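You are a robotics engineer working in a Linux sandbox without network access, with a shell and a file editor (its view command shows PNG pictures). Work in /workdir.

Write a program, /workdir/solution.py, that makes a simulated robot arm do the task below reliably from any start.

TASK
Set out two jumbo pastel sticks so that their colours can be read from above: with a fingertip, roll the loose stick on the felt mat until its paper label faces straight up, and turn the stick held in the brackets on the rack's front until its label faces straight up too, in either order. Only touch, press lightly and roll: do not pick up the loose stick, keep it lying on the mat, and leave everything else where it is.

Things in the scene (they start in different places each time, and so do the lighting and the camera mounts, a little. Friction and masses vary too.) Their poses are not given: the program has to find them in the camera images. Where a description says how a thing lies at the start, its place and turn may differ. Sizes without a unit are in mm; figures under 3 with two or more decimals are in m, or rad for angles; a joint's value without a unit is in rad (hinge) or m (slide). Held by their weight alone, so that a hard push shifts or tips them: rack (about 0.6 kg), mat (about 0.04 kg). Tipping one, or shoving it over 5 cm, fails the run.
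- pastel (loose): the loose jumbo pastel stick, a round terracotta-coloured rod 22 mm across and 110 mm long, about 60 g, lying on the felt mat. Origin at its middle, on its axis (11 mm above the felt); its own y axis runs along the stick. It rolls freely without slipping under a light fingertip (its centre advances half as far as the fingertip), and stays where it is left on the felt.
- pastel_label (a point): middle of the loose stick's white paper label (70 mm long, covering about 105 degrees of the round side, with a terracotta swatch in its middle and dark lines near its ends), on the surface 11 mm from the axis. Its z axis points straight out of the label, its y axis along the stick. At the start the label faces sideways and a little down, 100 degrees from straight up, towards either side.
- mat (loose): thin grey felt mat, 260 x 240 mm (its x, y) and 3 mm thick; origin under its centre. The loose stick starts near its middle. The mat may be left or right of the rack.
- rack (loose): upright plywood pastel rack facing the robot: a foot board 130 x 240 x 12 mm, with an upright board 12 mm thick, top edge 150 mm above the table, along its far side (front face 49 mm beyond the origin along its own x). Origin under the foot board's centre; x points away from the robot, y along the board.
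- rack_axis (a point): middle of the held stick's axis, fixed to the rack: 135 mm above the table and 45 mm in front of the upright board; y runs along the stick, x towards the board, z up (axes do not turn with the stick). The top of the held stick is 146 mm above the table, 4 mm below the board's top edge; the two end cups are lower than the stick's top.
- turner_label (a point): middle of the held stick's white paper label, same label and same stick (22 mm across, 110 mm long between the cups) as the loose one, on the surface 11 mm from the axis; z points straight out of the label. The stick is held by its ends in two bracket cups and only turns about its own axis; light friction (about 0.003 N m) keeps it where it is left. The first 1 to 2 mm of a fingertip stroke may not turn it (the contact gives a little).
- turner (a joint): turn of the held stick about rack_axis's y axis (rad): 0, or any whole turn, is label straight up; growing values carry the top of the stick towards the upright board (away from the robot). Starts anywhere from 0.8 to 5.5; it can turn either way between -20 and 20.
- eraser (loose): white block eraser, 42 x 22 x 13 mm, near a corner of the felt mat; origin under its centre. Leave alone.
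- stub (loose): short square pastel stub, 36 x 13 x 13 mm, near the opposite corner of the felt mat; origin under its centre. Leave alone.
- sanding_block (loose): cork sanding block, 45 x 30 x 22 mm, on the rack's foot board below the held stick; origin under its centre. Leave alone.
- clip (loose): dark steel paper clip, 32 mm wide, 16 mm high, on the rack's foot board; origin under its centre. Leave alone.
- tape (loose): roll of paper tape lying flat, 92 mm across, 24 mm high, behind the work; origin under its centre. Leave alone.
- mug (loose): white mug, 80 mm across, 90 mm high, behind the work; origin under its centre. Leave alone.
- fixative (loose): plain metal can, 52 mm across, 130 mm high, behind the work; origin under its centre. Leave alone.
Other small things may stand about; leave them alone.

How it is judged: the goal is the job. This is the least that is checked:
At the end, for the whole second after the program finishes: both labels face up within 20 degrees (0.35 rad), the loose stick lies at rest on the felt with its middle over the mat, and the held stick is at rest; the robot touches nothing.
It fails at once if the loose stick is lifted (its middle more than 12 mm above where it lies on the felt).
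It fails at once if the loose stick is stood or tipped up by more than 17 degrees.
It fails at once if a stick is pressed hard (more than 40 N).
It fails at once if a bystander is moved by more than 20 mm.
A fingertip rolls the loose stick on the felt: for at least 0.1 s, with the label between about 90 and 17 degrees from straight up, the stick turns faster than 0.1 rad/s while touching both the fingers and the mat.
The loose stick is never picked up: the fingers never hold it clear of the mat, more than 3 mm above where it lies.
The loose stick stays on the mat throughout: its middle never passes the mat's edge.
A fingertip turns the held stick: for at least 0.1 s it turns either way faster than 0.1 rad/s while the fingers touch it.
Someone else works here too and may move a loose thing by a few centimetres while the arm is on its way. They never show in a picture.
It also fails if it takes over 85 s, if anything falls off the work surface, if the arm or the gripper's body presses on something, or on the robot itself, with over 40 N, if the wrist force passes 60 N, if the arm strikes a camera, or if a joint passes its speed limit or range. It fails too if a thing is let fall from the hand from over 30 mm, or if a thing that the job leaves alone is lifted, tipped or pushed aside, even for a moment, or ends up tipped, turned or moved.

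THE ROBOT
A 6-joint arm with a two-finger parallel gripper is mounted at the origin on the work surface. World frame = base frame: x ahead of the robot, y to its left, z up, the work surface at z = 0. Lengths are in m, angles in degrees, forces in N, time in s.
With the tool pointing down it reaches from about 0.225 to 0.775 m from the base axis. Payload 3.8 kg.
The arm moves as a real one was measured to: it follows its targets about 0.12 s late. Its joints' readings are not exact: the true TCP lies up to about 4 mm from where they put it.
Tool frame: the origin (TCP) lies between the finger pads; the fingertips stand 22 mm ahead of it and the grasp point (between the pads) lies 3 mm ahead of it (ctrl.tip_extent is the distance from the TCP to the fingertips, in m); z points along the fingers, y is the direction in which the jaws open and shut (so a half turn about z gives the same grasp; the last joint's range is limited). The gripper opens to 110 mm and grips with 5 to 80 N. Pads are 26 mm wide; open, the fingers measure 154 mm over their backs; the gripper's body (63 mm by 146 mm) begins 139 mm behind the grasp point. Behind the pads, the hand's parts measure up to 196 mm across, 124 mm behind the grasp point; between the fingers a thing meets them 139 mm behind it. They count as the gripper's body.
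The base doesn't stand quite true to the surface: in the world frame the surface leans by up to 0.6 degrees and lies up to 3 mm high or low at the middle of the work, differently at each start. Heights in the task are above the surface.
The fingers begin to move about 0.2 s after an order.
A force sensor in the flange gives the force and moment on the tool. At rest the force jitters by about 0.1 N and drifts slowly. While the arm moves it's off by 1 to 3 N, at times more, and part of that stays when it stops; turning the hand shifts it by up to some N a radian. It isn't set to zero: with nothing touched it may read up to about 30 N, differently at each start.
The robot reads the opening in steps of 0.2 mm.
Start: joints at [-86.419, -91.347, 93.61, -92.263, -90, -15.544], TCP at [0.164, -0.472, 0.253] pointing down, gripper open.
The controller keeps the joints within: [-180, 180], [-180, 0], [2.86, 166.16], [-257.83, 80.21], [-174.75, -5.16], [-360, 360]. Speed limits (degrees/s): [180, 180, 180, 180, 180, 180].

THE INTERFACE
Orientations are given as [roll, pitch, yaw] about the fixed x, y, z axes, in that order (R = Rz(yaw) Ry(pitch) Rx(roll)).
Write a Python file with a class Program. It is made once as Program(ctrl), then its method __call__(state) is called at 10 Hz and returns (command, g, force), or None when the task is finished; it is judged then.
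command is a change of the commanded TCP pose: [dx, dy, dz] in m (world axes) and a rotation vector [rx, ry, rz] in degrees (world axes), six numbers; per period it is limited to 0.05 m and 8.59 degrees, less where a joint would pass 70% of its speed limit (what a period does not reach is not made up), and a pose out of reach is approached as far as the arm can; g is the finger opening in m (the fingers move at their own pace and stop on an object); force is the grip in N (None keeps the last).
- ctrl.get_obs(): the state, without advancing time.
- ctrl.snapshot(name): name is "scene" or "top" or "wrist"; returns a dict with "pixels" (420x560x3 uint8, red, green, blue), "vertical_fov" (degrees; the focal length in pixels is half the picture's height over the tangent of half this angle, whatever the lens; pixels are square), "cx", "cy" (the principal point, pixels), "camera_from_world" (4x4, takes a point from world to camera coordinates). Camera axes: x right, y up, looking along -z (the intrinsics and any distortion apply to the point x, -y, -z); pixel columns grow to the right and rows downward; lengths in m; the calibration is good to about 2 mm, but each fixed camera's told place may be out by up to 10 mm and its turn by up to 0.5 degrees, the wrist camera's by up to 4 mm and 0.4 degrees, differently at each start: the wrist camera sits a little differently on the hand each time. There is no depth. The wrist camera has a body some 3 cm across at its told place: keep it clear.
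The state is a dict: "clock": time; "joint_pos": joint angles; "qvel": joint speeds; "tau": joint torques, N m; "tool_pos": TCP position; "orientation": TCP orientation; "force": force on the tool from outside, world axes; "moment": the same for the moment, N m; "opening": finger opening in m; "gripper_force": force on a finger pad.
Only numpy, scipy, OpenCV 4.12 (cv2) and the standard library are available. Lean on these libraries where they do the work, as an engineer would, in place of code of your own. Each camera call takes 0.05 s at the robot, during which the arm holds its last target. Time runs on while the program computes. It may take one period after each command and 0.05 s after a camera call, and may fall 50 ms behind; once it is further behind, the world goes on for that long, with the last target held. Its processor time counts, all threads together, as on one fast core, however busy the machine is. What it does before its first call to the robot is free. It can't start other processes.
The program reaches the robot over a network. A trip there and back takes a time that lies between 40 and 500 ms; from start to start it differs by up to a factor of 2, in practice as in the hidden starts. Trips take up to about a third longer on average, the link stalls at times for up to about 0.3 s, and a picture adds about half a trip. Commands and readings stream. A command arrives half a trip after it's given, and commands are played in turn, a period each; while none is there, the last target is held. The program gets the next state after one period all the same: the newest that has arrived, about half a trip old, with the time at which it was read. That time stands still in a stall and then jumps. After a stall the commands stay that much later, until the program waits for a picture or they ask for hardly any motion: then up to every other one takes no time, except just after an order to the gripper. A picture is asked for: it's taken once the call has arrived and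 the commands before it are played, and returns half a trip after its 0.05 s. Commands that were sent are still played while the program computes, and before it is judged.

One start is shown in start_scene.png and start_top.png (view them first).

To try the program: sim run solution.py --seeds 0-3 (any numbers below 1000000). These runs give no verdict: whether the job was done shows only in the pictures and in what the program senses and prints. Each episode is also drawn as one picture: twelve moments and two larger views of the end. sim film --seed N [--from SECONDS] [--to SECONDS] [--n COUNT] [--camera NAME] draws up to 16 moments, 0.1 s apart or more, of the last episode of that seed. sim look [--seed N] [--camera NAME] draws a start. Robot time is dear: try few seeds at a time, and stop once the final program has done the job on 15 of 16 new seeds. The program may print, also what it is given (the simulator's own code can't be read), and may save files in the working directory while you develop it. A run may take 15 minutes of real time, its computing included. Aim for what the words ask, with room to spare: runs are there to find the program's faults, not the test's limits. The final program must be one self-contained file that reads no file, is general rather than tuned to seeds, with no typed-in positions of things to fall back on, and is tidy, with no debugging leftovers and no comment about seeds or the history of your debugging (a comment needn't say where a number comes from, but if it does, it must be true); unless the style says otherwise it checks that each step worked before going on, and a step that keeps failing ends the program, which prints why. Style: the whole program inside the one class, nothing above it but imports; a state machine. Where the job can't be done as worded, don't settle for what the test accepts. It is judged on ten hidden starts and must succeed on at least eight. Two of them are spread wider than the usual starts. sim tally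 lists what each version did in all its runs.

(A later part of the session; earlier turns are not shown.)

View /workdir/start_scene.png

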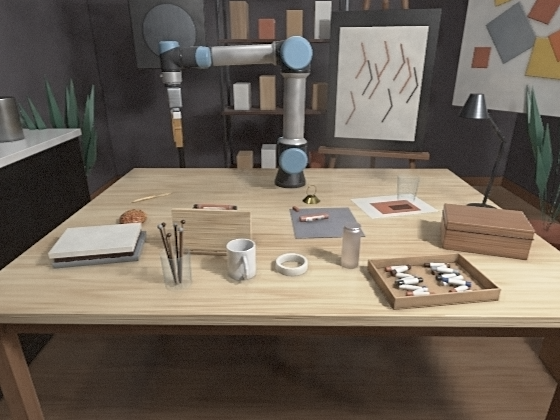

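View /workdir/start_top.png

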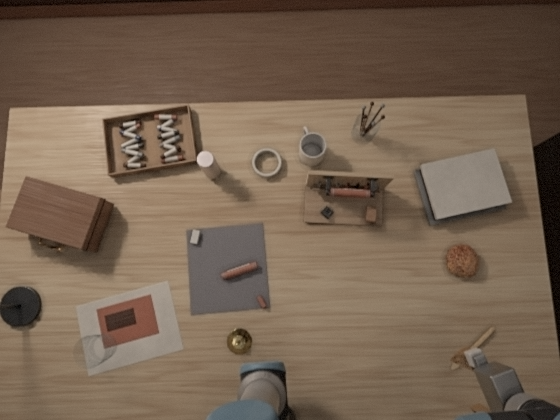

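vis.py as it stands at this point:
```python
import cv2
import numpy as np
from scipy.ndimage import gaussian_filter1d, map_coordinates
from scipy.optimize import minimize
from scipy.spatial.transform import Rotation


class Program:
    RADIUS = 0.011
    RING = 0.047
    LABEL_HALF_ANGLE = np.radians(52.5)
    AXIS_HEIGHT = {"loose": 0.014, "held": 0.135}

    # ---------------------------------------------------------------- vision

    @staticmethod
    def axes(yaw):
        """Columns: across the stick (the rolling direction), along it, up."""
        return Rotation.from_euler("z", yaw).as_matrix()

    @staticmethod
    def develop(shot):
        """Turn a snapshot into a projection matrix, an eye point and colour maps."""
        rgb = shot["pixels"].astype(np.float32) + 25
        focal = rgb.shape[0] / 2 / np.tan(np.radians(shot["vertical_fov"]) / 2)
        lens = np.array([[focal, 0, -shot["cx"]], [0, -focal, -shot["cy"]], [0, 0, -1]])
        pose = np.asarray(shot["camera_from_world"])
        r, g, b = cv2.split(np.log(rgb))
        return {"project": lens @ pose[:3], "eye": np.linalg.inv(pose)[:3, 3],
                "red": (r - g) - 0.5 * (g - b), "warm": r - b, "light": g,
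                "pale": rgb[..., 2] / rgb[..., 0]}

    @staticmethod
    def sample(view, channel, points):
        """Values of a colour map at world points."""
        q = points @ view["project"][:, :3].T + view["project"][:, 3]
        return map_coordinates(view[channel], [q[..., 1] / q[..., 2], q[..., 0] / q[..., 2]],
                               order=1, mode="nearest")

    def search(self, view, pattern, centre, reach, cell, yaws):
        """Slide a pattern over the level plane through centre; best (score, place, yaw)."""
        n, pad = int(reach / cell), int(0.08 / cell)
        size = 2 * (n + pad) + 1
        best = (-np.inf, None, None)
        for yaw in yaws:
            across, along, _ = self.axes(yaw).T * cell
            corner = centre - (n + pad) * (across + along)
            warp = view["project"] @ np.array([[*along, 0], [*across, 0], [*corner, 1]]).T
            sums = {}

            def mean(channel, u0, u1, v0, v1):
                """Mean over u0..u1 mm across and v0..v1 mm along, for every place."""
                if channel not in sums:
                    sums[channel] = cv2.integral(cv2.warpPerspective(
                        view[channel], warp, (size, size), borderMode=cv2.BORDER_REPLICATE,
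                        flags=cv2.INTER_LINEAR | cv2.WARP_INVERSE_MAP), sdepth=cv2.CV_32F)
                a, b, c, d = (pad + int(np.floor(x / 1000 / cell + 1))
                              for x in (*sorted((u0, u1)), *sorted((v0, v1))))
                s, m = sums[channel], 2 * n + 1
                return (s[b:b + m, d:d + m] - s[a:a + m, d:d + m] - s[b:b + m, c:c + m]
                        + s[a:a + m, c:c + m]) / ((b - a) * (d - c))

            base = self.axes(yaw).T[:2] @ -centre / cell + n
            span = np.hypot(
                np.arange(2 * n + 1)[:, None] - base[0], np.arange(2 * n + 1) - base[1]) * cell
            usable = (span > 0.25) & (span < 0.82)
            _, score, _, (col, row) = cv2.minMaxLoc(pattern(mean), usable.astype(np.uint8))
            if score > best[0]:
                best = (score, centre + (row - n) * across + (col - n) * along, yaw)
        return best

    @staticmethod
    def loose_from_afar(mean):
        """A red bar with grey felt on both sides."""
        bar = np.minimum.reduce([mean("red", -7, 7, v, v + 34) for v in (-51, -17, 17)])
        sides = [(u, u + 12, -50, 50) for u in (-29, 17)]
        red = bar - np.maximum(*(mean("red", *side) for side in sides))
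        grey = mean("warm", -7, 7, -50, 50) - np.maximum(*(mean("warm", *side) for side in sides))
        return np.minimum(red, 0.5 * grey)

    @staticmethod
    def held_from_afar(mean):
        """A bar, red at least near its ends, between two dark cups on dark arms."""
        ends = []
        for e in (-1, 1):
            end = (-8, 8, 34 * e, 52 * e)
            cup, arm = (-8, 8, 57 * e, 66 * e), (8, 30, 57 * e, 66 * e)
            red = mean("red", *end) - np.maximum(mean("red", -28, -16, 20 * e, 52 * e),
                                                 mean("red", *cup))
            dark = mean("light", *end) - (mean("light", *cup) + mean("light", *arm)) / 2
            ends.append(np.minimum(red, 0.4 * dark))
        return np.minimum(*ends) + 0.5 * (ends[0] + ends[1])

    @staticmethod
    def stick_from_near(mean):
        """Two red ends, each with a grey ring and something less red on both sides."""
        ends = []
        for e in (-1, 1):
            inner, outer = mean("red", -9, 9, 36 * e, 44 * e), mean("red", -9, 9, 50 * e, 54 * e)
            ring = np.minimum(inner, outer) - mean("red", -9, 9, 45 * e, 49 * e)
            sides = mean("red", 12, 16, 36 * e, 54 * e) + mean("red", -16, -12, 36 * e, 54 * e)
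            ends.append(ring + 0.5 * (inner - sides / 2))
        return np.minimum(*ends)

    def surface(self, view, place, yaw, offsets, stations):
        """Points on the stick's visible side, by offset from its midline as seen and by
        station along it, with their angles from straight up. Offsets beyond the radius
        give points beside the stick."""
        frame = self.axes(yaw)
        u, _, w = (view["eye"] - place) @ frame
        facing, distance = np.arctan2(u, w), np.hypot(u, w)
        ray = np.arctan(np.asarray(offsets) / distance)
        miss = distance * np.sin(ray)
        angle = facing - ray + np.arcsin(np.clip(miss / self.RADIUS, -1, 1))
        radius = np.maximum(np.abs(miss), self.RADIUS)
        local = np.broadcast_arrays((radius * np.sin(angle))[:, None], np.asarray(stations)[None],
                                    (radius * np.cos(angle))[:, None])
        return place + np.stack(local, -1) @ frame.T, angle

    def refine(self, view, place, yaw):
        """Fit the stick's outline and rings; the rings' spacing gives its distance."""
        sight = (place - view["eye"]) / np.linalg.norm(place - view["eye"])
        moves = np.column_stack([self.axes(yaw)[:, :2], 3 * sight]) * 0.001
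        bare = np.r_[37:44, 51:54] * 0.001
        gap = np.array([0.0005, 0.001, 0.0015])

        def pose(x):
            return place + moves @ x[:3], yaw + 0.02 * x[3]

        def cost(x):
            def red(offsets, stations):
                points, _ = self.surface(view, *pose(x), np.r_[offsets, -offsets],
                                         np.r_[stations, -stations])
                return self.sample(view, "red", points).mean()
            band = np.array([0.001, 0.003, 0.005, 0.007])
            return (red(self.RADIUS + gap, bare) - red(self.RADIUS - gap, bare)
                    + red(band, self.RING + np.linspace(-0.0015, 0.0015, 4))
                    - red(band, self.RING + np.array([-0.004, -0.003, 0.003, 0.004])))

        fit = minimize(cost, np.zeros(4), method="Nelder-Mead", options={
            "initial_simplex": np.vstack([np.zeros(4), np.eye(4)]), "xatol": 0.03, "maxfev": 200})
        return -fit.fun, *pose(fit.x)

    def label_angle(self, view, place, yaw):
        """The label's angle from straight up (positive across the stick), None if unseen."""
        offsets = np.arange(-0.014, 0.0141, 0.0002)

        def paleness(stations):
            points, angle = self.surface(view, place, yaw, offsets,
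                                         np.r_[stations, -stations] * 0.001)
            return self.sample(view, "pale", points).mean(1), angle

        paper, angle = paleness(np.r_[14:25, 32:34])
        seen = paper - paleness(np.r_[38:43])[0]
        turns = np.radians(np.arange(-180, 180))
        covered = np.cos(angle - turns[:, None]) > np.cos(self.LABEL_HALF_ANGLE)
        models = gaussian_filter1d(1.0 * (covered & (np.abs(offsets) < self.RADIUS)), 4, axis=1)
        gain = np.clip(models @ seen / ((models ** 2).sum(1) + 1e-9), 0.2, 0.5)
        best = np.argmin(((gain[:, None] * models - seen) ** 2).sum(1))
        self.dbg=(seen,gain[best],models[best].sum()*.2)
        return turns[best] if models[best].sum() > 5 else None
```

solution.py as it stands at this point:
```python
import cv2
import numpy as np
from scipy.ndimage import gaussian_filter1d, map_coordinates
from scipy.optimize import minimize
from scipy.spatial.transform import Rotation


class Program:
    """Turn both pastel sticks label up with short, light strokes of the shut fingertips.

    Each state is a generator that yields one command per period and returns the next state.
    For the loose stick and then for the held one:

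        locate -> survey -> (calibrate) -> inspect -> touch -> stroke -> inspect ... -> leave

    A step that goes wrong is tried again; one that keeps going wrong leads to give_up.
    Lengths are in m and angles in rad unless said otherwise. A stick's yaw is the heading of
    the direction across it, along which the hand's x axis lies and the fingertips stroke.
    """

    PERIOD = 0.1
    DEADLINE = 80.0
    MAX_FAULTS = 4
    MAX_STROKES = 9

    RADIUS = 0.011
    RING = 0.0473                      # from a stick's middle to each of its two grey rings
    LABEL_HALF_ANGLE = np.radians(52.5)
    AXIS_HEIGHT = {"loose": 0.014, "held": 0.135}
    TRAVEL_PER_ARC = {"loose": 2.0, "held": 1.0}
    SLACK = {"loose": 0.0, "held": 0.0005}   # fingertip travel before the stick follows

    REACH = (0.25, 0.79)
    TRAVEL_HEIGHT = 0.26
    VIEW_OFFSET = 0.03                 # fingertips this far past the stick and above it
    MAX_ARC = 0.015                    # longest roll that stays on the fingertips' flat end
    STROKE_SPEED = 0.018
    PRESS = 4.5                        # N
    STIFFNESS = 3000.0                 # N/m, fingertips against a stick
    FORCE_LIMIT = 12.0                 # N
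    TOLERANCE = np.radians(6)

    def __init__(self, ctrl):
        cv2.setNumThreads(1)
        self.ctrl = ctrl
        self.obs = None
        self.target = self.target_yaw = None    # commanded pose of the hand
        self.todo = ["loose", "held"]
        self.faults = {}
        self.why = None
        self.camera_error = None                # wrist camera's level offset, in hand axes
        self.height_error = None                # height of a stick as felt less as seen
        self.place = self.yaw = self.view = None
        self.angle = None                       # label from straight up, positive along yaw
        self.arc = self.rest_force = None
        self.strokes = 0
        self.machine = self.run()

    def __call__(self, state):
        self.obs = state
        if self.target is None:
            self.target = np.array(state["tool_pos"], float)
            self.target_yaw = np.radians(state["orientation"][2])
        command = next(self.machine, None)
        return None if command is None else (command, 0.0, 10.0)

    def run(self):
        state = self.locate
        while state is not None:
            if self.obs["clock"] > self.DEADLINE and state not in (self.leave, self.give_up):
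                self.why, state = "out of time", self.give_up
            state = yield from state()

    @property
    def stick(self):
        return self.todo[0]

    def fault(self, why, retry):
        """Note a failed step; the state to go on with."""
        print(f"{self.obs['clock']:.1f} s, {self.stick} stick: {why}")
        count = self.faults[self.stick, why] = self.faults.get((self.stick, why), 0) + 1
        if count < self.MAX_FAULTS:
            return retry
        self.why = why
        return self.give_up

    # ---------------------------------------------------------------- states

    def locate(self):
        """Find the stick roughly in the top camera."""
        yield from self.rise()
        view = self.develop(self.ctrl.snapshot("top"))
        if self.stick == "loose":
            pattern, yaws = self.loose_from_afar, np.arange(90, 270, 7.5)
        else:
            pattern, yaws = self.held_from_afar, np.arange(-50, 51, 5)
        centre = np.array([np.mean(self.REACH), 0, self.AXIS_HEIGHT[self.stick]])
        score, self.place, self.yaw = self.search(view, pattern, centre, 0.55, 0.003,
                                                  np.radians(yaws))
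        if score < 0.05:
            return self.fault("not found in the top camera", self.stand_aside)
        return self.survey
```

```bash
cd /workdir; python3 - <<'E'
s=open('solution.py').read()
s=s[:s.index('    def locate(self):')]
s=s.replace("""        self.todo = [""","""        self.home = None                        # start pose, clear of the top camera's view
        self.rough = {}                         # stick -> (place, yaw) from the top camera
        self.todo = [""")
s=s.replace("""state["orientation"][2])
""","""state["orientation"][2])
            self.home = self.target, self.target_yaw
""")
s+='''    def locate(self):
        """With the arm aside, find the sticks roughly in the top camera."""
        yield from self.travel(*self.home)
        view = self.develop(self.ctrl.snapshot("top"))
        wanted = {"loose": (self.loose_from_afar, np.arange(90, 270, 7.5)),
                  "held": (self.held_from_afar, np.arange(-50, 51, 5))}
        for stick in self.todo:
            pattern, yaws = wanted[stick]
            centre = np.array([np.mean(self.REACH), 0, self.AXIS_HEIGHT[stick]])
            score, *self.rough[stick] = self.search(view, pattern, centre, 0.55, 0.003,
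                                                    np.radians(yaws))
            if score < 0.05:
                return self.fault(f"the top camera does not show the {stick} stick", self.locate)
        return self.survey

    def survey(self):
        """Find the stick again from travel height, allowing for its having been moved."""
        self.place, self.yaw = self.rough[self.stick]
        self.angle = None
        for shift in (0.0, 0.05):
            above = self.viewpoint() + shift * self.axes(self.yaw)[:, 0]
            yield from self.travel([*above[:2], self.TRAVEL_HEIGHT], self.yaw)
            if (yield from self.find(0.09, 45)):
                return self.calibrate if self.camera_error is None else self.inspect
        return self.fault("not found in the wrist camera", self.locate)

    def calibrate(self):
        """Look from both sides: the camera's mounting error turns with the hand."""
        if not (yield from self.look()):
            return self.fault("lost from view", self.survey)
        first, first_axes = self.place, self.axes(self.yaw)
        self.read_label()
        room = self.room(-1)
        self.yaw -= np.pi
        if self.angle is not None:
            self.angle = -self.angle
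        if not (yield from self.look()):
            return self.fault("lost from view", self.survey)
        error = (first - self.place) @ first_axes / 2 * [1, 1, 0]
        print("DBG calib", error*1000, "room", room, self.room(-1))
        if np.linalg.norm(error) > 0.009:
            return self.fault("moved between two views", self.survey)
        self.camera_error = error
        self.place = self.place - self.axes(self.yaw) @ error
        self.read_label()
        if self.angle is None:
            self.camera_error = None
            return self.fault("label not seen from either side", self.survey)
        return self.choose_way({1: room, -1: self.room(-1)})

    def choose_way(self, room):
        """Roll the short way, unless only the long way round has clear felt ahead."""
        for angle in (self.angle, self.angle - np.copysign(2 * np.pi, self.angle)):
            if room[-np.sign(angle) or 1] > abs(angle) * self.RADIUS:
                self.angle = angle
                return self.plan
        self.camera_error = None
        return self.fault("no clear felt to roll on", self.survey)

    def inspect(self):
        """Measure the stick and its label, and check what the last stroke did."""
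        if not (yield from self.look()):
            return self.fault("lost from view", self.survey)
        expected = self.angle
        if not self.read_label():
            # Out of sight it faces down, or nearly: carry on the same way round.
            self.angle = np.pi if expected is None else np.copysign(max(abs(expected), 2), expected)
        if self.arc and expected is not None:
            shortfall = (expected - self.angle) * self.RADIUS / self.arc
            if shortfall > 0.8 and abs(self.arc) > 0.003:
                return self.fault("the stroke did not turn it", self.plan)
        return self.plan

    def plan(self):
        """Stop if the label is up, otherwise size the next stroke."""
        yield from ()
        print(f"{self.obs['clock']:.1f} s, {self.stick} stick: label "
              f"{np.degrees(self.angle):.0f} degrees from straight up")
        if abs(self.angle) < self.TOLERANCE:
            return self.leave
        if self.strokes >= self.MAX_STROKES:
            self.why = "the label does not come up"
            return self.give_up
        whole = -self.angle * self.RADIUS
        self.arc = whole / np.ceil(abs(whole) / self.MAX_ARC)
        return self.touch

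    def touch(self):
        """Lower the fingertips onto the stick's top until they press lightly."""
        start = self.place - self.axes(self.yaw)[:, 0] * self.arc / 2
        seen = start[2] + self.RADIUS + self.ctrl.tip_extent
        level, doubt = ((seen, 0.007) if self.height_error is None
                        else (seen + self.height_error, 0.0035))
        yield from self.move([*start[:2], level + 0.012], self.yaw)
        yield from self.move([*start[:2], level + doubt], self.yaw)
        yield from self.settle()
        forces = []
        for _ in range(3):
            forces.append(self.obs["force"])
            yield self.step(np.zeros(3))
        self.rest_force = np.mean(forces, 0)
        pressed = 0
        for _ in range(60):
            height, push = self.obs["tool_pos"][2], self.load()[2]
            pressed = pressed + 1 if push > self.PRESS / 2 else 0
            if pressed == 3:
                self.height_error = height + push / self.STIFFNESS - seen
                print("DBG touch", round(self.height_error*1000,1), self.load().round(1))
                return self.stroke
            if height < level - doubt - 0.003:
                break
            change = height - (self.PRESS - push) / self.STIFFNESS - self.target[2]
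            yield self.step(np.array([0, 0, np.clip(change, -0.0007, 0.002)]))
        yield from self.lift()
        self.arc = self.height_error = None
        return self.fault("not felt where it was seen", self.inspect)

    def stroke(self):
        """Draw the fingertips level across the stick, then lift them off."""
        across = self.axes(self.yaw)[:, 0]
        ratio = self.TRAVEL_PER_ARC[self.stick]
        length = self.arc * ratio + np.copysign(self.SLACK[self.stick], self.arc)
        steps = int(np.ceil(abs(length) / self.STROKE_SPEED / self.PERIOD))
        self.strokes += 1
        F=[]
        for k in range(steps + 3):
            F.append(self.load() @ self.axes(self.yaw))
            if np.linalg.norm(self.load()) > self.FORCE_LIMIT:
                yield from self.lift()
                self.arc = None
                return self.fault("the stroke met too much force", self.inspect)
            moving = (k < steps) / steps
            self.place = self.place + across * self.arc * (ratio - 1) * moving
            self.angle += self.arc / self.RADIUS * moving
            yield self.step(across * length * moving)
        F=np.array(F); print("DBG arc %.1f expect %.0f"%(self.arc*1000,np.degrees(self.angle)), "Fz", F[:,2].round(1).tolist(), "Fxy", np.abs(F[:,:2]).max(0).round(1))
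        yield from self.lift()
        return self.inspect

    def leave(self):
        """Rise clear of the finished stick and take up the next."""
        yield from self.rise()
        self.todo.pop(0)
        self.strokes, self.arc = 0, None
        if self.todo:
            return self.survey
        yield from self.settle()
        print("Both labels face up.")
        return None

    def give_up(self):
        print(f"Giving up on the {self.stick} stick: {self.why}.")
        yield from self.rise()

    # ---------------------------------------------------------------- motion

    def step(self, shift, turn=0.0):
        """One period's command, booked against the commanded pose."""
        self.target = self.target + shift
        self.target_yaw += turn
        return np.r_[shift, 0, 0, np.degrees(turn)]

    def move(self, place, yaw):
        """Move in a straight line, easing in and out."""
        place = np.array(place, float)
        place[:2] *= min(1.0, self.REACH[1] / np.hypot(*place[:2]))
        shift, turn = place - self.target, yaw - self.target_yaw
        distance = np.linalg.norm(shift)
        swing = self.wrap(np.arctan2(place[1], place[0]) - np.arctan2(self.target[1], self.target[0]))
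        seconds = max(distance / 0.3, np.sqrt(5 * distance), abs(turn) / 0.95, abs(turn - swing) / 1.2)
        t = np.linspace(0, 1, int(np.ceil(seconds / self.PERIOD)) + 1)
        for share in np.diff(t * t * (3 - 2 * t)):
            yield self.step(shift * share, turn * share)

    def rise(self):
        yield from self.move([*self.target[:2], max(self.target[2], self.TRAVEL_HEIGHT)],
                             self.target_yaw)

    def travel(self, place, yaw):
        """Go to a place over the top of everything."""
        if np.linalg.norm(place - self.target) > 0.001:
            yield from self.rise()
            yield from self.move(place, yaw)

    def lift(self):
        """Take the fingertips straight up off the stick, gently at first."""
        for height in (0.001, 0.002, 0.004, 0.005):
            yield self.step(np.array([0, 0, height]))

    def settle(self):
        """Wait for the hand to arrive; if it never does, take its pose as the commanded one."""
        for _ in range(15):
            turn = self.wrap(np.radians(self.obs["orientation"][2]) - self.target_yaw)
            if np.linalg.norm(self.obs["tool_pos"] - self.target) < 0.0005 and abs(turn) < 0.005:
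                return
            yield self.step(np.zeros(3))
        print("DBG resync", self.obs["tool_pos"] - self.target, turn)
        self.target = np.array(self.obs["tool_pos"], float)
        self.target_yaw += turn

    def load(self):
        return self.obs["force"] - self.rest_force

    # ---------------------------------------------------------------- looking

    def viewpoint(self):
        """The hand's place for a close view of the stick that the fingers do not hide."""
        height = self.RADIUS + self.ctrl.tip_extent + self.VIEW_OFFSET
        return self.place + self.axes(self.yaw) @ [self.VIEW_OFFSET, 0, height]

    def look(self):
        """Measure the stick from its viewpoint, following it if it has moved."""
        for _ in range(3):
            yield from self.move(self.viewpoint(), self.yaw)
            before = self.place
            if not ((yield from self.find(0.012, 6)) or (yield from self.find(0.07, 45))):
                return False
            if np.linalg.norm((self.place - before)[:2]) < 0.013 and abs(self.yaw - self.target_yaw) < 0.1:
                return True
        return False

    def find(self, reach, degrees):
        """Take a wrist picture and update the stick's pose; False if it is not in it."""
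        yield from self.settle()
        shot = self.ctrl.snapshot("wrist")
        if self.camera_error is not None:
            shift = np.eye(4)
            shift[:3, 3] = self.axes(self.target_yaw) @ self.camera_error
            shot = dict(shot, camera_from_world=shot["camera_from_world"] @ shift)
        view = self.develop(shot)
        yaws = self.yaw + np.radians(np.arange(-degrees, degrees + 1, 3))
        level = self.AXIS_HEIGHT[self.stick]
        score, place, yaw = max((self.search(view, self.stick_from_near, np.r_[self.place[:2], z],
                                             reach, 0.001, yaws)
                                 for z in level + np.array([-0.008, 0, 0.008])), key=lambda r: r[0])
        quality, place, yaw = self.refine(view, place, yaw)
        print("DBG find %.1f s=%.3f q=%.3f"%(self.obs["clock"],score,quality), (place*1000).round(1), np.degrees(yaw).round(1))
        self.__dict__.setdefault("shots",[]).append((shot,place,yaw,self.stick,self.obs["clock"])); import pickle; pickle.dump(self.shots,open("d/run_%d_%d.pkl"%tuple(np.round(self.shots[0][0]["camera_from_world"][:2,3]*1000)),"wb")) # DBG
        yield self.step(np.zeros(3))
        if quality < 0.11 or abs(place[2] - level) > 0.02:
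            return False
        self.view, self.place, self.yaw = view, place, yaw
        return True

    def read_label(self):
        """Update the label's angle, keeping count of whole turns; False if it is not seen."""
        seen = self.label_angle(self.view, self.place, self.yaw)
        if seen is None:
            return False
        self.angle = seen if self.angle is None else self.angle + self.wrap(seen - self.angle)
        return True

    def room(self, side):
        """How far the loose stick can roll to one side before it meets a thing or the edge."""
        gaps = np.arange(0.002, 0.07, 0.001)
        across, along = np.meshgrid(side * (self.RADIUS + gaps), np.arange(-0.056, 0.057, 0.002),
                                    indexing="ij")
        felt = self.place + np.stack([across, along, np.full_like(along, -self.RADIUS)],
                                     -1) @ self.axes(self.yaw).T
        red, warm, light = (self.sample(self.view, c, felt) for c in ("red", "warm", "light"))
        middle = np.abs(along) < 0.01
        beside = middle & (gaps[:, None] > 0.003) & (gaps[:, None] < 0.009)
        red, warm, light = (c - np.median(c[beside]) for c in (red, warm, light))
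        thing = (red > 0.13) | ((light > 0.35) & (warm < 0.06))
        blocked = (thing.sum(1) > 1) & (gaps > 0.005)
        off_mat = ((warm > 0.12) & middle).sum(1) > 5
        return min(gaps[blocked].min(initial=gaps[-1]),
                   gaps[off_mat & (gaps > 0.005)].min(initial=gaps[-1]) + self.RADIUS / 2)

'''
v=open('vis.py').read()
v=v[v.index('    # ---------------------------------------------------------------- vision'):]
v=v.replace("""    @staticmethod
    def axes""","""    @staticmethod
    def wrap(angle):
        return (angle + np.pi) % (2 * np.pi) - np.pi

    @staticmethod
    def axes""")
a=v.index("            base = self.axes"); b=v.index("            _, score, _,")
v=v[:a]+'''            u, v, _ = centre @ self.axes(yaw)
            grid = np.arange(-n, n + 1) * cell
            span = np.hypot(u + grid[:, None], v + grid)
            usable = (span > self.REACH[0]) & (span < self.REACH[1])
'''+v[b:]
v=v.replace("        self.dbg=(seen,gain[best],models[best].sum()*.2)\n","        print('DBG label', np.degrees(turns[best]).round(), gain[best].round(2), (models[best].sum()*.2).round(1))\n")
open('solution.py','w').write(s+v)
E
sim run solution.py --seeds 0-1
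```

```text
seed 0: ran (43.0 s, 0.62 s of it while the program computed)
  peaks (forces smoothed over 0.04 s; joint_speed as a share of its limit): {'wrist_N': 4.44, 'joint_speed': 0.46}
  printed:
    DBG find 2.5 s=0.152 q=0.119 [ 522.8 -182.9   13.3] 174.6
    DBG find 4.2 s=0.197 q=0.238 [ 522.2 -184.4   16.7] 175.4
    DBG label 100.0 0.26 1.4
    DBG find 8.0 s=0.199 q=0.248 [ 526.4 -184.2   16.7] -4.7
    DBG calib [2.08824108 0.23890705 0.        ] room 0.069 0.069
    DBG label -82.0 0.2 7.4
    8.3 s, loose stick: label -82 degrees from straight up
    DBG touch -0.4 [-0.2  0.3  3.3]
    DBG arc 7.9 expect -41 Fz [3.3, 3.7, 3.2, 3.0, 3.2, 3.4, 3.3, 3.5, 3.3, 3.7, 3.8, 3.6] Fxy [0.9 1.1]
    DBG find 14.2 s=0.216 q=0.245 [ 532.5 -185.    16.8] -4.6
    DBG label -54.0 0.3 12.8
    14.5 s, loose stick: label -54 degrees from straight up
    DBG touch -0.1 [-0.2  0.3  3.4]
    DBG arc 10.4 expect -0 Fz [3.4, 3.7, 3.4, 3.1, 2.4, 2.9, 3.1, 2.9, 3.7, 3.9, 3.2, 3.3, 3.3, 3.9, 4.1] Fxy [1.  1.5]
    DBG find 19.9 s=0.214 q=0.245 [ 543.4 -185.8   17. ] -4.7
    DBG label -6.0 0.31 18.0
    20.1 s, loose stick: label -6 degrees from straight up
    DBG find 23.4 s=0.131 q=0.185 [534.7 326.5 140.1] -4.9
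    DBG find 24.9 s=0.128 q=0.212 [534.8 326.8 140.2] -5.2
    DBG label -148.0 0.42 0.2
    25.2 s, held stick: label 180 degrees from straight up
    DBG touch 0.5 [-0.5  0.1  3. ]
    DBG arc -11.5 expect 120 Fz [3.0, 3.2, 3.4, 3.3, 3.3, 3.8, 3.8, 3.8, 3.3, 2.9] Fxy [0.9 0.6]
    DBG find 30.1 s=0.133 q=0.215 [534.9 326.8 140.7] -4.7
    DBG label 108.0 0.5 0.6
    30.6 s, held stick: label 120 degrees from straight up
    DBG touch 0.1 [-0.3 -0.2  3.5]
    DBG arc -11.5 expect 60 Fz [3.5, 3.5, 3.6, 2.8, 2.6, 2.8, 2.2, 3.0, 2.5, 2.1] Fxy [1.3 0.6]
    DBG find 35.4 s=0.133 q=0.216 [534.9 326.8 140.8] -5.0
    DBG label 64.0 0.3 6.6
    35.6 s, held stick: label 64 degrees from straight up
    DBG touch -0.1 [-0.5 -0.5  2.7]
    DBG arc -12.3 expect 0 Fz [2.7, 3.0, 3.4, 3.2, 2.8, 2.3, 2.6, 2.6, 2.2, 2.4, 2.7] Fxy [1.2 0.8]
    DBG find 40.4 s=0.122 q=0.218 [534.7 326.8 140.8] -4.9
    DBG label -6.0 0.32 18.0
    40.7 s, held stick: label -6 degrees from straight up
    Both labels face up.
seed 1: ran (30.81 s, 2.1 s of it while the program computed)
  peaks (forces smoothed over 0.04 s; joint_speed as a share of its limit): {'wrist_N': 3.51, 'joint_speed': 0.5}
  printed:
    DBG find 3.6 s=0.116 q=0.091 [474.4 264.4  10.3] 168.2
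    DBG find 4.9 s=0.117 q=0.093 [475.1 264.1  11.5] 168.4
    5.3 s, loose stick: not found in the wrist camera
    DBG find 11.7 s=0.118 q=0.095 [474.4 264.2  11.8] 168.1
    DBG find 12.9 s=0.119 q=0.090 [475.1 264.1  11.9] 168.6
    13.3 s, loose stick: not found in the wrist camera
    DBG find 19.7 s=0.116 q=0.094 [474.6 264.4  10.6] 168.4
    DBG find 20.9 s=0.117 q=0.092 [475.3 264.   12.3] 168.3
    21.3 s, loose stick: not found in the wrist camera
    DBG find 27.8 s=0.117 q=0.094 [474.6 264.2  11.7] 168.3
    DBG find 29.0 s=0.120 q=0.094 [475.4 264.   12.2] 168.4
    29.4 s, loose stick: not found in the wrist camera
    Giving up on the loose stick: not found in the wrist camera.
seed 0 drawn, picture: /workdir/pics/film_4_0.png
seed 1 drawn, picture: /workdir/pics/film_4_1.png
2 run
```

```bash
cd /workdir; ls d/run*; cat > show.py <<'E'
import sys,pickle,cv2,numpy as np,glob,os
from solution import Program
P=Program(None)
fs=sorted(glob.glob('d/run_*.pkl'),key=os.path.getmtime)[-int(sys.argv[1]):]
rows=[]
for f in fs:
    T=[]
    for shot,place,yaw,stick,t in pickle.load(open(f,'rb'))[:12]:
        v=P.develop(shot); q=v['project']@np.r_[place,1]; c=q[:2]/q[2]
        im=cv2.getRectSubPix(np.ascontiguousarray(shot['pixels'][...,::-1]),(160,90),(float(c[0]),float(c[1])))
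        im=cv2.resize(im,None,fx=2,fy=2,interpolation=2)
        pts,_=P.surface(v,place,yaw,[-.011,.011],[-P.RING,P.RING])
        for p in list(pts.reshape(-1,3))+[place+P.axes(yaw)@[0,e,.011] for e in (-.03,.03)]:
            q=v['project']@np.r_[p,1]; u=(q[:2]/q[2]-c)*2+[159.5,89.5]; cv2.circle(im,tuple(int(round(k)) for k in u),1,(0,255,0),-1)
        cv2.putText(im,'%s %.0f'%(f[6:-4],t),(2,12),0,.45,(255,255,0)); T.append(im)
    T+=[T[0]*0]*(-len(T)%6); rows+=[np.hstack(T[k:k+6]) for k in range(0,len(T),6)]
cv2.imwrite('m.png',np.vstack(rows))
E
python3 show.py 2
```

View /workdir/m.png

View /workdir/pics/film_4_0.png

```text
d/run_-140_-478.pkl
d/run_362_-313.pkl
```

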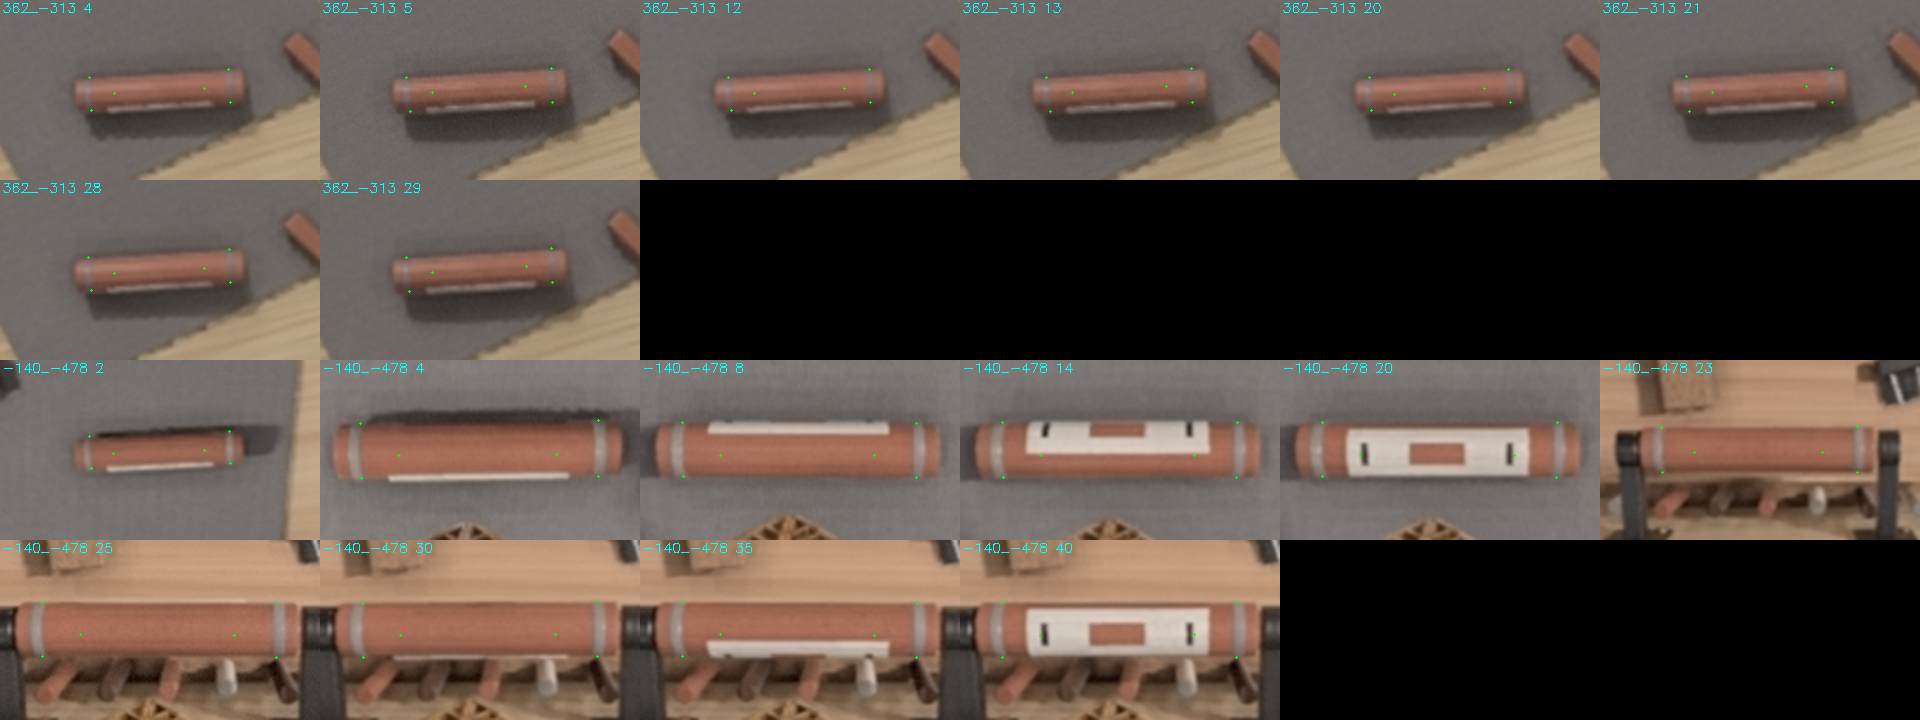

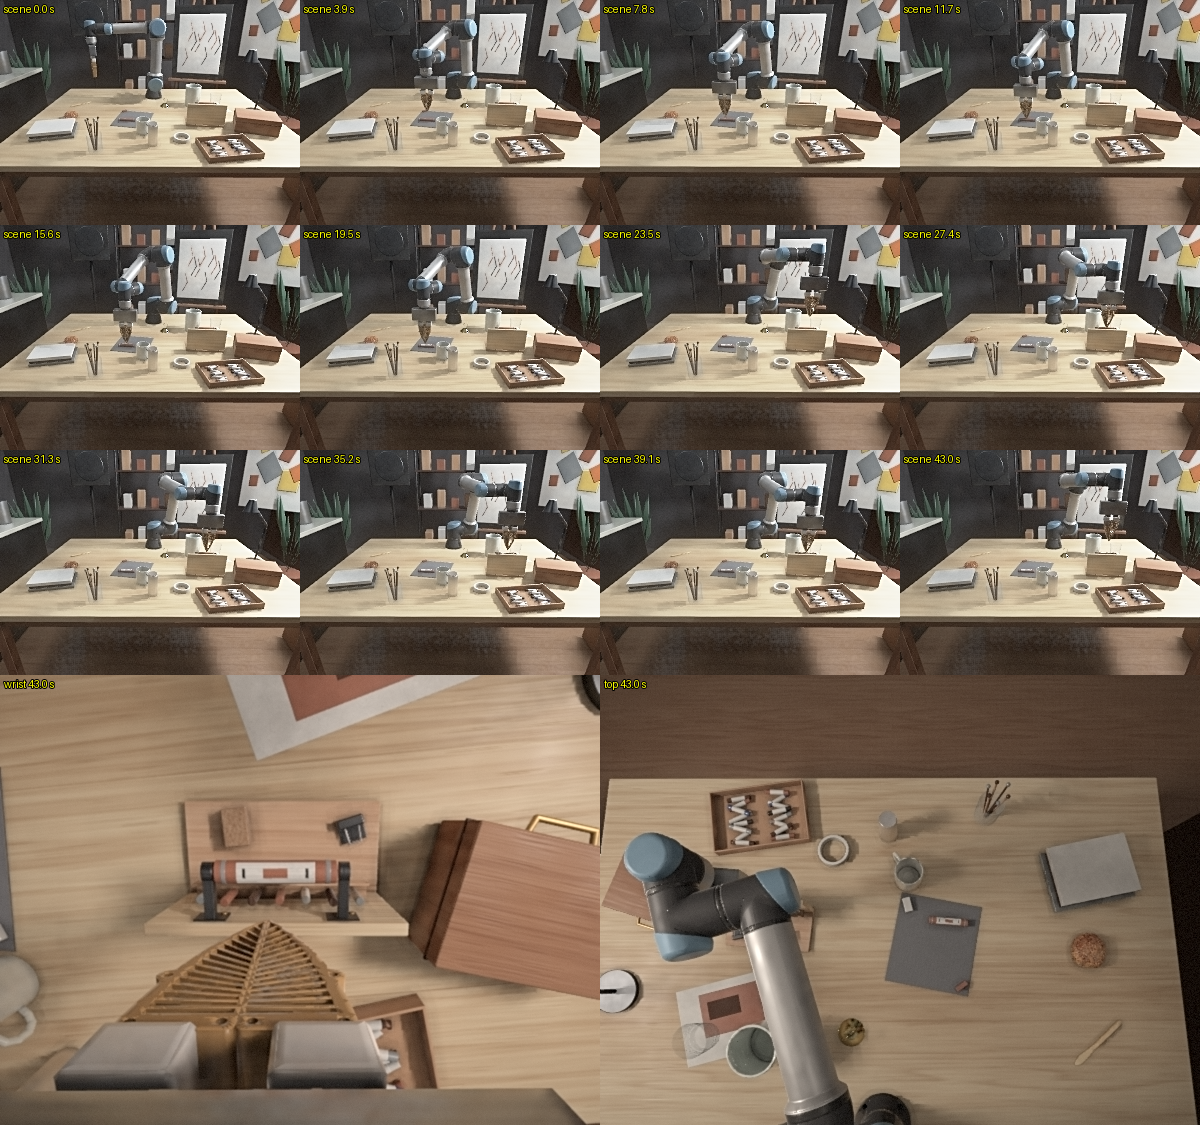

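```bash
cd /workdir; cat > t2.py <<'E'
import pickle,cv2,numpy as np
from solution import Program
P=Program(None); np.set_printoptions(precision=2,suppress=True,linewidth=250)
S=pickle.load(open('d/run_-140_-478.pkl','rb'))
for shot,place,yaw,stick,t in S[1:5]+S[6:]:
    v=P.develop(shot); v['B']=shot['pixels'][...,2].astype(np.float32)
    off=np.arange(-.014,.0141,.001); print(t)
    for ch in ('pale','B'):
        f=lambda st:P.sample(v,ch,P.surface(v,place,yaw,off,np.r_[st,-st]*.001)[0]).mean(1)
        a,b=f(np.r_[14:25,32:34]),f(np.r_[38:43]); print(ch,(100*(a-b if ch=='pale' else np.log(a/b))).round().astype(int))
E
python3 t2.py
```

```text
4.1833
pale [-1 -1 -3 -7 -6 -2 -2 -1  0  0 -1 -1 -1 -1 -1  0  0 -1 -1 -1  0  1  3  8 14 12  6  1  0]
B [-15  -2  -8 -33 -21  -3  -5  -3   1   0  -2  -2  -2  -2  -1   0   1   0   0  -1   2   3   4  22  57  64  37  -2  -4]
7.9583
pale [ 0  1  5 13 21 26 27 23 12  4  1  0  0  0  0  0  0  0  0  0  0 -1  0  0 -1 -1 -1  0  0]
B [-1 -2 13 52 78 85 89 75 28  4  2  2  1  3  2  1  2  2  0 -1 -1 -1  2  1 -2 -4 -3 -2 -4]
14.15
pale [ 0  1  5 14 23 28 30 31 32 32 32 31 31 29 27 22 11  3  1  0  0  0 -1 -1 -1 -1 -1 -1  0]
B [-3 -4 13 56 79 87 85 83 85 83 82 79 76 76 75 62 23  2  2  3  4  2 -1 -1  0 -5 -8 -7 -5]
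19.8583
pale [ 0  0  0  2  5 13 24 30 31 32 32 31 31 31 30 30 31 31 30 31 31 31 31 27 21 11  4  1  0]
B [  0   0  -1  -3  -2  24  66  83  79  80  78  75  76  77  75  74  76  75  74  77  82  86  91  84  68  19 -11 -10  -6]
24.925
pale [ 0  2  3  4  1  0  0  0 -1 -1  0  0  0  0  0 -1  0  0 -1 -1  0 -1 -1 -1  0  0  0  1  2]
B [ 0  4 10  9 -2 -2 -1  1 -3 -2  0  0 -1 -1 -2 -3 -1 -2 -3 -2 -2 -3 -4 -3 -1  3  2  4  5]
30.125
pale [ 0  0  1  0  0  0  0  0  0  0  0  0  0 -1 -1 -1 -1 -1  0  0  0  0  0  2  9 14  9  4  3]
B [ 1  2  2 -4 -5 -2 -3 -5 -4 -3 -2 -1 -1 -2 -2 -2 -2 -3  0  0  0 -1 -3  1 39 64 33  8  4]
35.3583
pale [ 0  0  0  0  0  0  0  0  0  0  0  0  0  0  0  0  1  4 11 23 28 31 30 29 25 17  8  3  3]
B [ 1  2  1 -2 -5 -1 -1 -1 -1  0  1  0  0  1  1  1  1  1 21 65 84 89 88 91 84 51  9 -3  2]
40.4417
pale [ 0  0  1  2  5 15 26 30 32 32 32 32 31 31 30 31 31 31 31 32 32 32 30 29 23 11  4  3  2]
B [ 1  2  1 -2 -3 32 75 84 83 80 80 77 75 74 73 76 77 74 76 80 85 84 85 89 75 21 -2  0  1]
```

```bash
cd /workdir; python3 - <<'E'
s=open('solution.py').read()
s=s.replace("""        self.camera_error = error
        self.place = self.place - self.axes(self.yaw) @ error
        self.read_label()
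        if self.angle is None:
            self.camera_error = None
            return self.fault("label not seen from either side", self.survey)
        return self.choose_way({1: room, -1: self.room(-1)})

    def choose_way(self, room):
        \"\"\"Roll the short way, unless only the long way round has clear felt ahead.\"\"\"
        for angle in (self.angle, self.angle - np.copysign(2 * np.pi, self.angle)):
            if room[-np.sign(angle) or 1] > abs(angle) * self.RADIUS:
                self.angle = angle
                return self.plan
        self.camera_error = None
""","""        self.read_label()
        if self.angle is None:
            return self.fault("label not seen from either side", self.survey)
        # Roll the short way, unless only the long way round has clear felt to roll on.
        for angle in (self.angle, self.angle - np.copysign(2 * np.pi, self.angle)):
            if (room_ahead if angle < 0 else self.room()) > abs(angle) * self.RADIUS:
                self.angle, self.camera_error = angle, error
                self.place = self.place - self.axes(self.yaw) @ error
                return self.plan
""")
s=s.replace("room = self.room(-1)","room_ahead = self.room()").replace('"room", room, self.room(-1)','"room", room_ahead, self.room()')
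s=s.replace("def room(self, side):","def room(self):").replace("roll to one side before it meets a thing or the edge","roll to the camera's side, to a thing or the edge").replace("side * (self.RADIUS + gaps)","-(self.RADIUS + gaps)")
s=s.replace("np.radians(52.5)","np.radians(56)   # as the paper shows in pictures")
s=s.replace("self.RADIUS)), 4, axis=1)","self.RADIUS)), 5, axis=1)").replace("0.2, 0.5)","0.25, 0.45)")
s=s.replace("if quality < 0.11 or","if min(score, quality) < 0.06 or")
s=s.replace("""            if pressed == 3:
                self.height_error = height + push / self.STIFFNESS - seen
""","""            if pressed == 3:
                felt = height + push / self.STIFFNESS
                if felt > level + doubt - 0.0005:
                    break
                self.height_error = felt - seen
""")
open('solution.py','w').write(s)
E
cat > t3.py <<'E'
import pickle,cv2,numpy as np,glob
from solution import Program
P=Program(None); rng=np.random.default_rng(0); R=[]
for f in glob.glob('d/run_*'):
  for shot,place,yaw,stick,t in pickle.load(open(f,'rb')):
    v=P.develop(shot)
    for k in range(3):
        a=rng.uniform(0,6.28); c=place+.13*np.array([np.cos(a),np.sin(a),0])
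        s,p,y=P.search(v,P.stick_from_near,c,.07,.001,yaw+np.radians(np.arange(-45,46,3)))
        q,p,y=P.refine(v,p,y); R.append((min(s,q),s,q))
print(np.round(sorted(R)[-6:],3))
E
python3 t3.py; rm d/run_*; sim run solution.py --seeds 1-4
```

```text
[[0.042 0.042 0.057]
 [0.043 0.043 0.053]
 [0.043 0.043 0.056]
 [0.045 0.045 0.052]
 [0.046 0.046 0.055]
 [0.047 0.047 0.057]]
seed 1: ran (48.61 s, 0.57 s of it while the program computed)
  peaks (forces smoothed over 0.04 s; joint_speed as a share of its limit): {'wrist_N': 3.66, 'joint_speed': 0.46}
  printed:
    DBG find 3.6 s=0.116 q=0.091 [474.4 264.4  10.3] 168.2
    DBG find 5.4 s=0.210 q=0.204 [473.6 263.8  14.7] 167.6
    DBG label 105.0 0.4 1.2
    DBG find 9.3 s=0.200 q=0.193 [475.2 256.8  15. ] -11.5
    DBG calib [ 1.53149318 -3.26714982 -0.        ] room 0.069 0.006
    DBG label -101.0 0.25 4.6
    9.6 s, loose stick: label -101 degrees from straight up
    DBG touch 0.4 [-0.9 -0.4  3.6]
    DBG arc 9.7 expect -50 Fz [3.6, 3.6, 3.6, 3.3, 2.9, 3.1, 3.3, 3.1, 2.9, 2.9, 2.0, 2.6, 2.7, 3.2] Fxy [1.1 1. ]
    DBG find 15.4 s=0.181 q=0.194 [484.  258.4  14.6] -12.5
    DBG label -48.0 0.25 14.6
    15.7 s, loose stick: label -48 degrees from straight up
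    DBG touch 0.4 [-0.  -0.2  3.4]
    DBG arc 9.2 expect -0 Fz [3.4, 3.8, 3.7, 3.2, 3.1, 3.4, 3.0, 2.8, 3.2, 2.9, 2.7, 2.9, 2.8, 3.0] Fxy [0.5 0.7]
    DBG find 20.9 s=0.192 q=0.200 [493.  256.6  14.6] -12.1
    DBG label 3.0 0.27 18.2
    21.2 s, loose stick: label 3 degrees from straight up
    DBG find 24.0 s=0.145 q=0.140 [ 653.2 -144.4  134.4] 16.5
    DBG find 25.3 s=0.170 q=0.170 [ 652.9 -144.3  135.1] 15.4
    DBG label -151.0 0.44 0.2
    25.6 s, held stick: label 180 degrees from straight up
    DBG touch 0.5 [0.1 0.1 3.2]
    DBG arc -11.5 expect 120 Fz [3.2, 3.1, 3.2, 3.1, 2.9, 3.2, 2.7, 2.7, 2.6, 3.1] Fxy [1.4 0.8]
    DBG find 30.8 s=0.165 q=0.166 [ 653.  -144.3  134.5] 15.5
    DBG label -180.0 0.25 0.0
    31.2 s, held stick: label 120 degrees from straight up
    DBG touch 1.0 [-0.4  0.2  3.2]
    DBG arc -11.5 expect 60 Fz [3.2, 3.4, 3.3, 3.3, 3.0, 3.2, 3.1, 3.1, 3.4, 3.0] Fxy [0.8 0.3]
    DBG find 36.0 s=0.167 q=0.172 [ 652.9 -144.2  134.7] 15.6
    DBG label 96.0 0.38 2.2
    36.3 s, held stick: label 96 degrees from straight up
    DBG touch 1.0 [-0.2  0.   3. ]
    DBG arc -9.2 expect 48 Fz [3.0, 3.5, 3.0, 3.3, 3.1, 2.9, 2.7, 2.7, 2.9] Fxy [0.9 0.4]
    DBG find 41.0 s=0.166 q=0.167 [ 652.8 -144.3  134.9] 15.4
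    DBG label 35.0 0.27 13.0
    41.3 s, held stick: label 35 degrees from straight up
    DBG touch 0.7 [-0.1 -0.   3.5]
    DBG arc -6.7 expect -0 Fz [3.5, 3.6, 3.4, 2.7, 2.9, 2.8, 2.6, 2.0] Fxy [1.  0.3]
    DBG find 46.0 s=0.154 q=0.167 [ 652.2 -144.5  134.1] 16.6
    DBG label 0.0 0.28 18.4
    46.3 s, held stick: label -0 degrees from straight up
    Both labels face up.
seed 2: ran (37.09 s, 0.53 s of it while the program computed)
  peaks (forces smoothed over 0.04 s; joint_speed as a share of its limit): {'wrist_N': 3.63, 'joint_speed': 0.45}
  printed:
    DBG find 2.7 s=0.145 q=0.115 [ 636.6 -260.     8.3] 185.6
    DBG find 4.4 s=0.255 q=0.251 [ 637.  -259.8   11.8] 185.8
    DBG label -101.0 0.27 4.6
    DBG find 8.3 s=0.259 q=0.237 [ 642.  -258.    11.3] 5.1
    DBG calib [2.5588702  0.67155428 0.        ] room 0.069 0.069
    DBG label 109.0 0.45 0.8
    8.6 s, loose stick: label 101 degrees from straight up
    DBG touch 1.9 [-0.1 -0.3  3. ]
    DBG arc -9.7 expect 50 Fz [3.0, 3.4, 3.4, 3.1, 3.3, 3.2, 2.8, 2.1, 2.2, 2.6, 2.6, 2.4, 2.9, 2.7] Fxy [1.1 0.8]
    DBG find 14.1 s=0.253 q=0.246 [ 629.6 -260.    11.5] 5.5
    DBG label 50.0 0.31 10.0
    14.4 s, loose stick: label 50 degrees from straight up
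    DBG touch 1.7 [-0.5 -0.4  3.1]
    DBG arc -9.6 expect -0 Fz [3.1, 3.2, 3.5, 2.7, 3.1, 3.0, 3.2, 3.1, 3.0, 3.6, 3.5, 3.6, 3.4, 2.9] Fxy [0.8 0.5]
    DBG find 19.9 s=0.249 q=0.241 [ 619.9 -261.    11.2] 5.5
    DBG label -5.0 0.32 18.6
    20.2 s, loose stick: label -5 degrees from straight up
    DBG find 23.0 s=0.195 q=0.190 [665.7 183.5 134.6] -7.7
    DBG find 24.3 s=0.228 q=0.242 [665.4 183.3 135.3] -8.3
    DBG label -69.0 0.31 10.6
    24.6 s, held stick: label -69 degrees from straight up
    DBG touch 2.1 [-1.   0.1  3.3]
    DBG arc 13.2 expect -0 Fz [3.3, 3.4, 3.1, 3.5, 3.0, 3.2, 3.2, 2.4, 3.1, 3.2, 3.4] Fxy [1.2 1. ]
    DBG find 29.6 s=0.226 q=0.239 [665.6 183.1 135.1] -8.4
    DBG label 11.0 0.32 17.4
    29.9 s, held stick: label 11 degrees from straight up
    DBG touch 2.2 [-0.7  0.2  2.9]
    DBG arc -2.1 expect 0 Fz [2.9, 3.2, 3.1, 3.1, 3.3] Fxy [0.8 0.3]
    DBG find 34.5 s=0.218 q=0.242 [665.5 183.1 134.9] -8.4
    DBG label -3.0 0.32 18.6
    34.8 s, held stick: label -3 degrees from straight up
    Both labels face up.
seed 3: ran (42.65 s, 0.52 s of it while the program computed)
  peaks (forces smoothed over 0.04 s; joint_speed as a share of its limit): {'wrist_N': 3.97, 'joint_speed': 0.44}
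  printed:
    DBG find 3.2 s=0.142 q=0.122 [563.7 143.5  11.4] 189.8
    DBG find 5.0 s=0.235 q=0.241 [564.3 142.7  13.4] 190.2
    DBG label -99.0 0.27 4.8
    DBG find 8.8 s=0.238 q=0.229 [564.  141.4  13.3] 9.7
    DBG calib [-0.24153573 -0.61932009  0.        ] room 0.069 0.0635
    DBG label 102.0 0.27 1.6
    9.1 s, loose stick: label 102 degrees from straight up
    DBG touch -0.8 [-0.1 -0.1  3.5]
    DBG arc -9.8 expect 51 Fz [3.5, 3.4, 3.3, 3.3, 3.6, 3.1, 2.9, 3.0, 3.0, 3.1, 3.0, 2.6, 3.1, 3.0] Fxy [1.2 0.6]
    DBG find 15.2 s=0.237 q=0.228 [554.3 140.3  13.1] 9.8
    DBG label 49.0 0.31 10.4
    15.6 s, loose stick: label 49 degrees from straight up
    DBG touch -0.3 [0.5 0.3 3.5]
    DBG arc -9.4 expect -0 Fz [3.5, 3.6, 3.8, 3.6, 3.3, 3.2, 2.6, 2.8, 2.7, 2.8, 2.8, 2.8, 3.0, 3.2] Fxy [1.2 0.8]
    DBG find 20.7 s=0.235 q=0.228 [544.8 138.5  13. ] 9.8
    DBG label -7.0 0.32 18.8
    21.0 s, loose stick: label -7 degrees from straight up
    DBG touch -0.5 [-0.1  0.3  3.7]
    DBG arc 1.3 expect 0 Fz [3.7, 3.9, 4.0, 3.5, 3.5] Fxy [0.4 0.5]
    DBG find 25.5 s=0.228 q=0.230 [546.2 138.9  13.2] 9.5
    DBG label 3.0 0.32 18.2
    25.8 s, loose stick: label 3 degrees from straight up
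    DBG find 28.6 s=0.174 q=0.176 [ 513.9 -232.6  131.7] -25.5
    DBG find 29.9 s=0.205 q=0.207 [ 514.  -232.5  132.1] -25.5
    DBG label -92.0 0.31 6.0
    30.2 s, held stick: label -92 degrees from straight up
    DBG touch -0.0 [-0.6  0.3  3.4]
    DBG arc 8.8 expect -46 Fz [3.4, 3.5, 3.6, 3.4, 3.2, 3.5, 3.1, 3.6, 3.1] Fxy [1.  0.8]
    DBG find 35.0 s=0.198 q=0.207 [ 514.1 -232.5  132.4] -25.5
    DBG label -40.0 0.32 16.0
    35.3 s, held stick: label -40 degrees from straight up
    DBG touch -0.5 [-0.  -0.   3.3]
    DBG arc 7.7 expect 0 Fz [3.3, 3.3, 3.5, 3.0, 3.6, 3.2, 3.9, 3.4] Fxy [0.3 0.6]
    DBG find 40.1 s=0.199 q=0.200 [ 514.  -232.4  132.3] -25.5
    DBG label 5.0 0.31 18.0
    40.4 s, held stick: label 5 degrees from straight up
    Both labels face up.
seed 4: ran (55.79 s, 0.45 s of it while the program computed)
  peaks (forces smoothed over 0.04 s; joint_speed as a share of its limit): {'wrist_N': 4.36, 'joint_speed': 0.45}
  printed:
    DBG find 2.7 s=0.158 q=0.131 [ 539.3 -377.4   13. ] 209.2
    DBG find 4.7 s=0.254 q=0.256 [ 539.3 -377.8   14.5] 208.9
    DBG label -100.0 0.27 4.8
    DBG find 8.6 s=0.246 q=0.246 [ 538.  -379.9   14.9] 28.4
    DBG calib [-1.08583199 -0.62113035 -0.        ] room 0.069 0.006
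    DBG label 110.0 0.45 0.8
    9.0 s, loose stick: label -260 degrees from straight up
    DBG touch 4.2 [-0.7  0.7  3.4]
    DBG arc 12.5 expect -195 Fz [3.4, 3.5, 3.4, 3.4, 3.5, 2.9, 3.2, 2.8, 3.6, 2.8, 2.7, 3.3, 3.2, 2.9, 3.1, 3.4, 3.0] Fxy [0.9 1.4]
    DBG find 14.3 s=0.242 q=0.246 [ 550.3 -372.5   14.9] 28.2
    DBG label -180.0 0.25 0.0
    14.7 s, loose stick: label -195 degrees from straight up
    DBG touch 4.0 [0.3 1.  3. ]
    DBG arc 12.5 expect -130 Fz [3.0, 3.3, 3.1, 3.2, 3.3, 3.1, 2.6, 2.6, 2.8, 2.7, 3.0, 3.1, 3.0, 3.3, 3.0, 2.6, 2.7] Fxy [0.8 1.3]
    DBG find 20.6 s=0.234 q=0.240 [ 561.5 -366.3   15. ] 28.1
    DBG label -128.0 0.28 1.2
    20.9 s, loose stick: label -128 degrees from straight up
    DBG touch 4.1 [-0.8 -0.5  3.4]
    DBG arc 12.3 expect -64 Fz [3.4, 3.5, 3.5, 3.7, 3.5, 3.2, 2.9, 3.0, 3.0, 2.8, 3.2, 2.9, 2.6, 3.1, 3.1, 2.9, 2.9] Fxy [1.5 1.2]
    DBG find 26.5 s=0.231 q=0.238 [ 572.4 -360.4   15.1] 28.4
    DBG label -59.0 0.28 12.4
    26.9 s, loose stick: label -59 degrees from straight up
    DBG touch 3.6 [-0.5  0.2  3.2]
    DBG arc 11.3 expect 0 Fz [3.2, 3.4, 3.1, 3.4, 3.2, 2.9, 3.1, 3.3, 3.1, 3.4, 3.8, 3.0, 3.2, 3.3, 3.2, 3.7] Fxy [0.5 1.3]
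    DBG find 32.6 s=0.232 q=0.232 [ 583.  -354.6   14.9] 28.2
    DBG label 1.0 0.31 18.4
    32.9 s, loose stick: label 1 degrees from straight up
    DBG find 36.1 s=0.207 q=0.209 [606.7 144.2 132.6] 5.4
    DBG find 37.5 s=0.235 q=0.237 [606.8 144.5 134. ] 5.3
    DBG label 110.0 0.33 0.8
    37.8 s, held stick: label 180 degrees from straight up
    DBG touch 4.7 [ 0.2 -0.4  3.5]
    DBG arc -11.5 expect 120 Fz [3.5, 3.7, 3.5, 3.0, 2.9, 2.9, 3.1, 2.6, 2.9, 2.8] Fxy [1.3 0.9]
    DBG find 42.7 s=0.222 q=0.237 [606.6 144.6 134.2] 5.2
    DBG label 80.0 0.32 4.6
    43.1 s, held stick: label 80 degrees from straight up
    DBG touch 4.6 [-0.9 -0.4  3.5]
    DBG arc -7.7 expect 40 Fz [3.5, 3.4, 3.3, 2.8, 3.1, 2.9, 2.8, 2.8] Fxy [1.2 0.4]
    DBG find 48.0 s=0.214 q=0.225 [606.9 144.6 134.4] 5.1
    DBG label 35.0 0.32 13.2
    48.4 s, held stick: label 35 degrees from straight up
    DBG touch 3.7 [-0.1 -0.   3.1]
    DBG arc -6.7 expect -0 Fz [3.1, 3.3, 3.3, 3.3, 3.1, 3.2, 3.2, 3.5] Fxy [0.8 0.5]
    DBG find 53.2 s=0.216 q=0.225 [606.3 144.5 134. ] 5.1
    DBG label -2.0 0.32 18.6
    53.5 s, held stick: label -2 degrees from straight up
    Both labels face up.
seed 1 drawn, picture: /workdir/pics/film_8_1.png
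seed 2 drawn, picture: /workdir/pics/film_8_2.png
seed 3 drawn, picture: /workdir/pics/film_8_3.png
seed 4 drawn, picture: /workdir/pics/film_8_4.png
4 run
```

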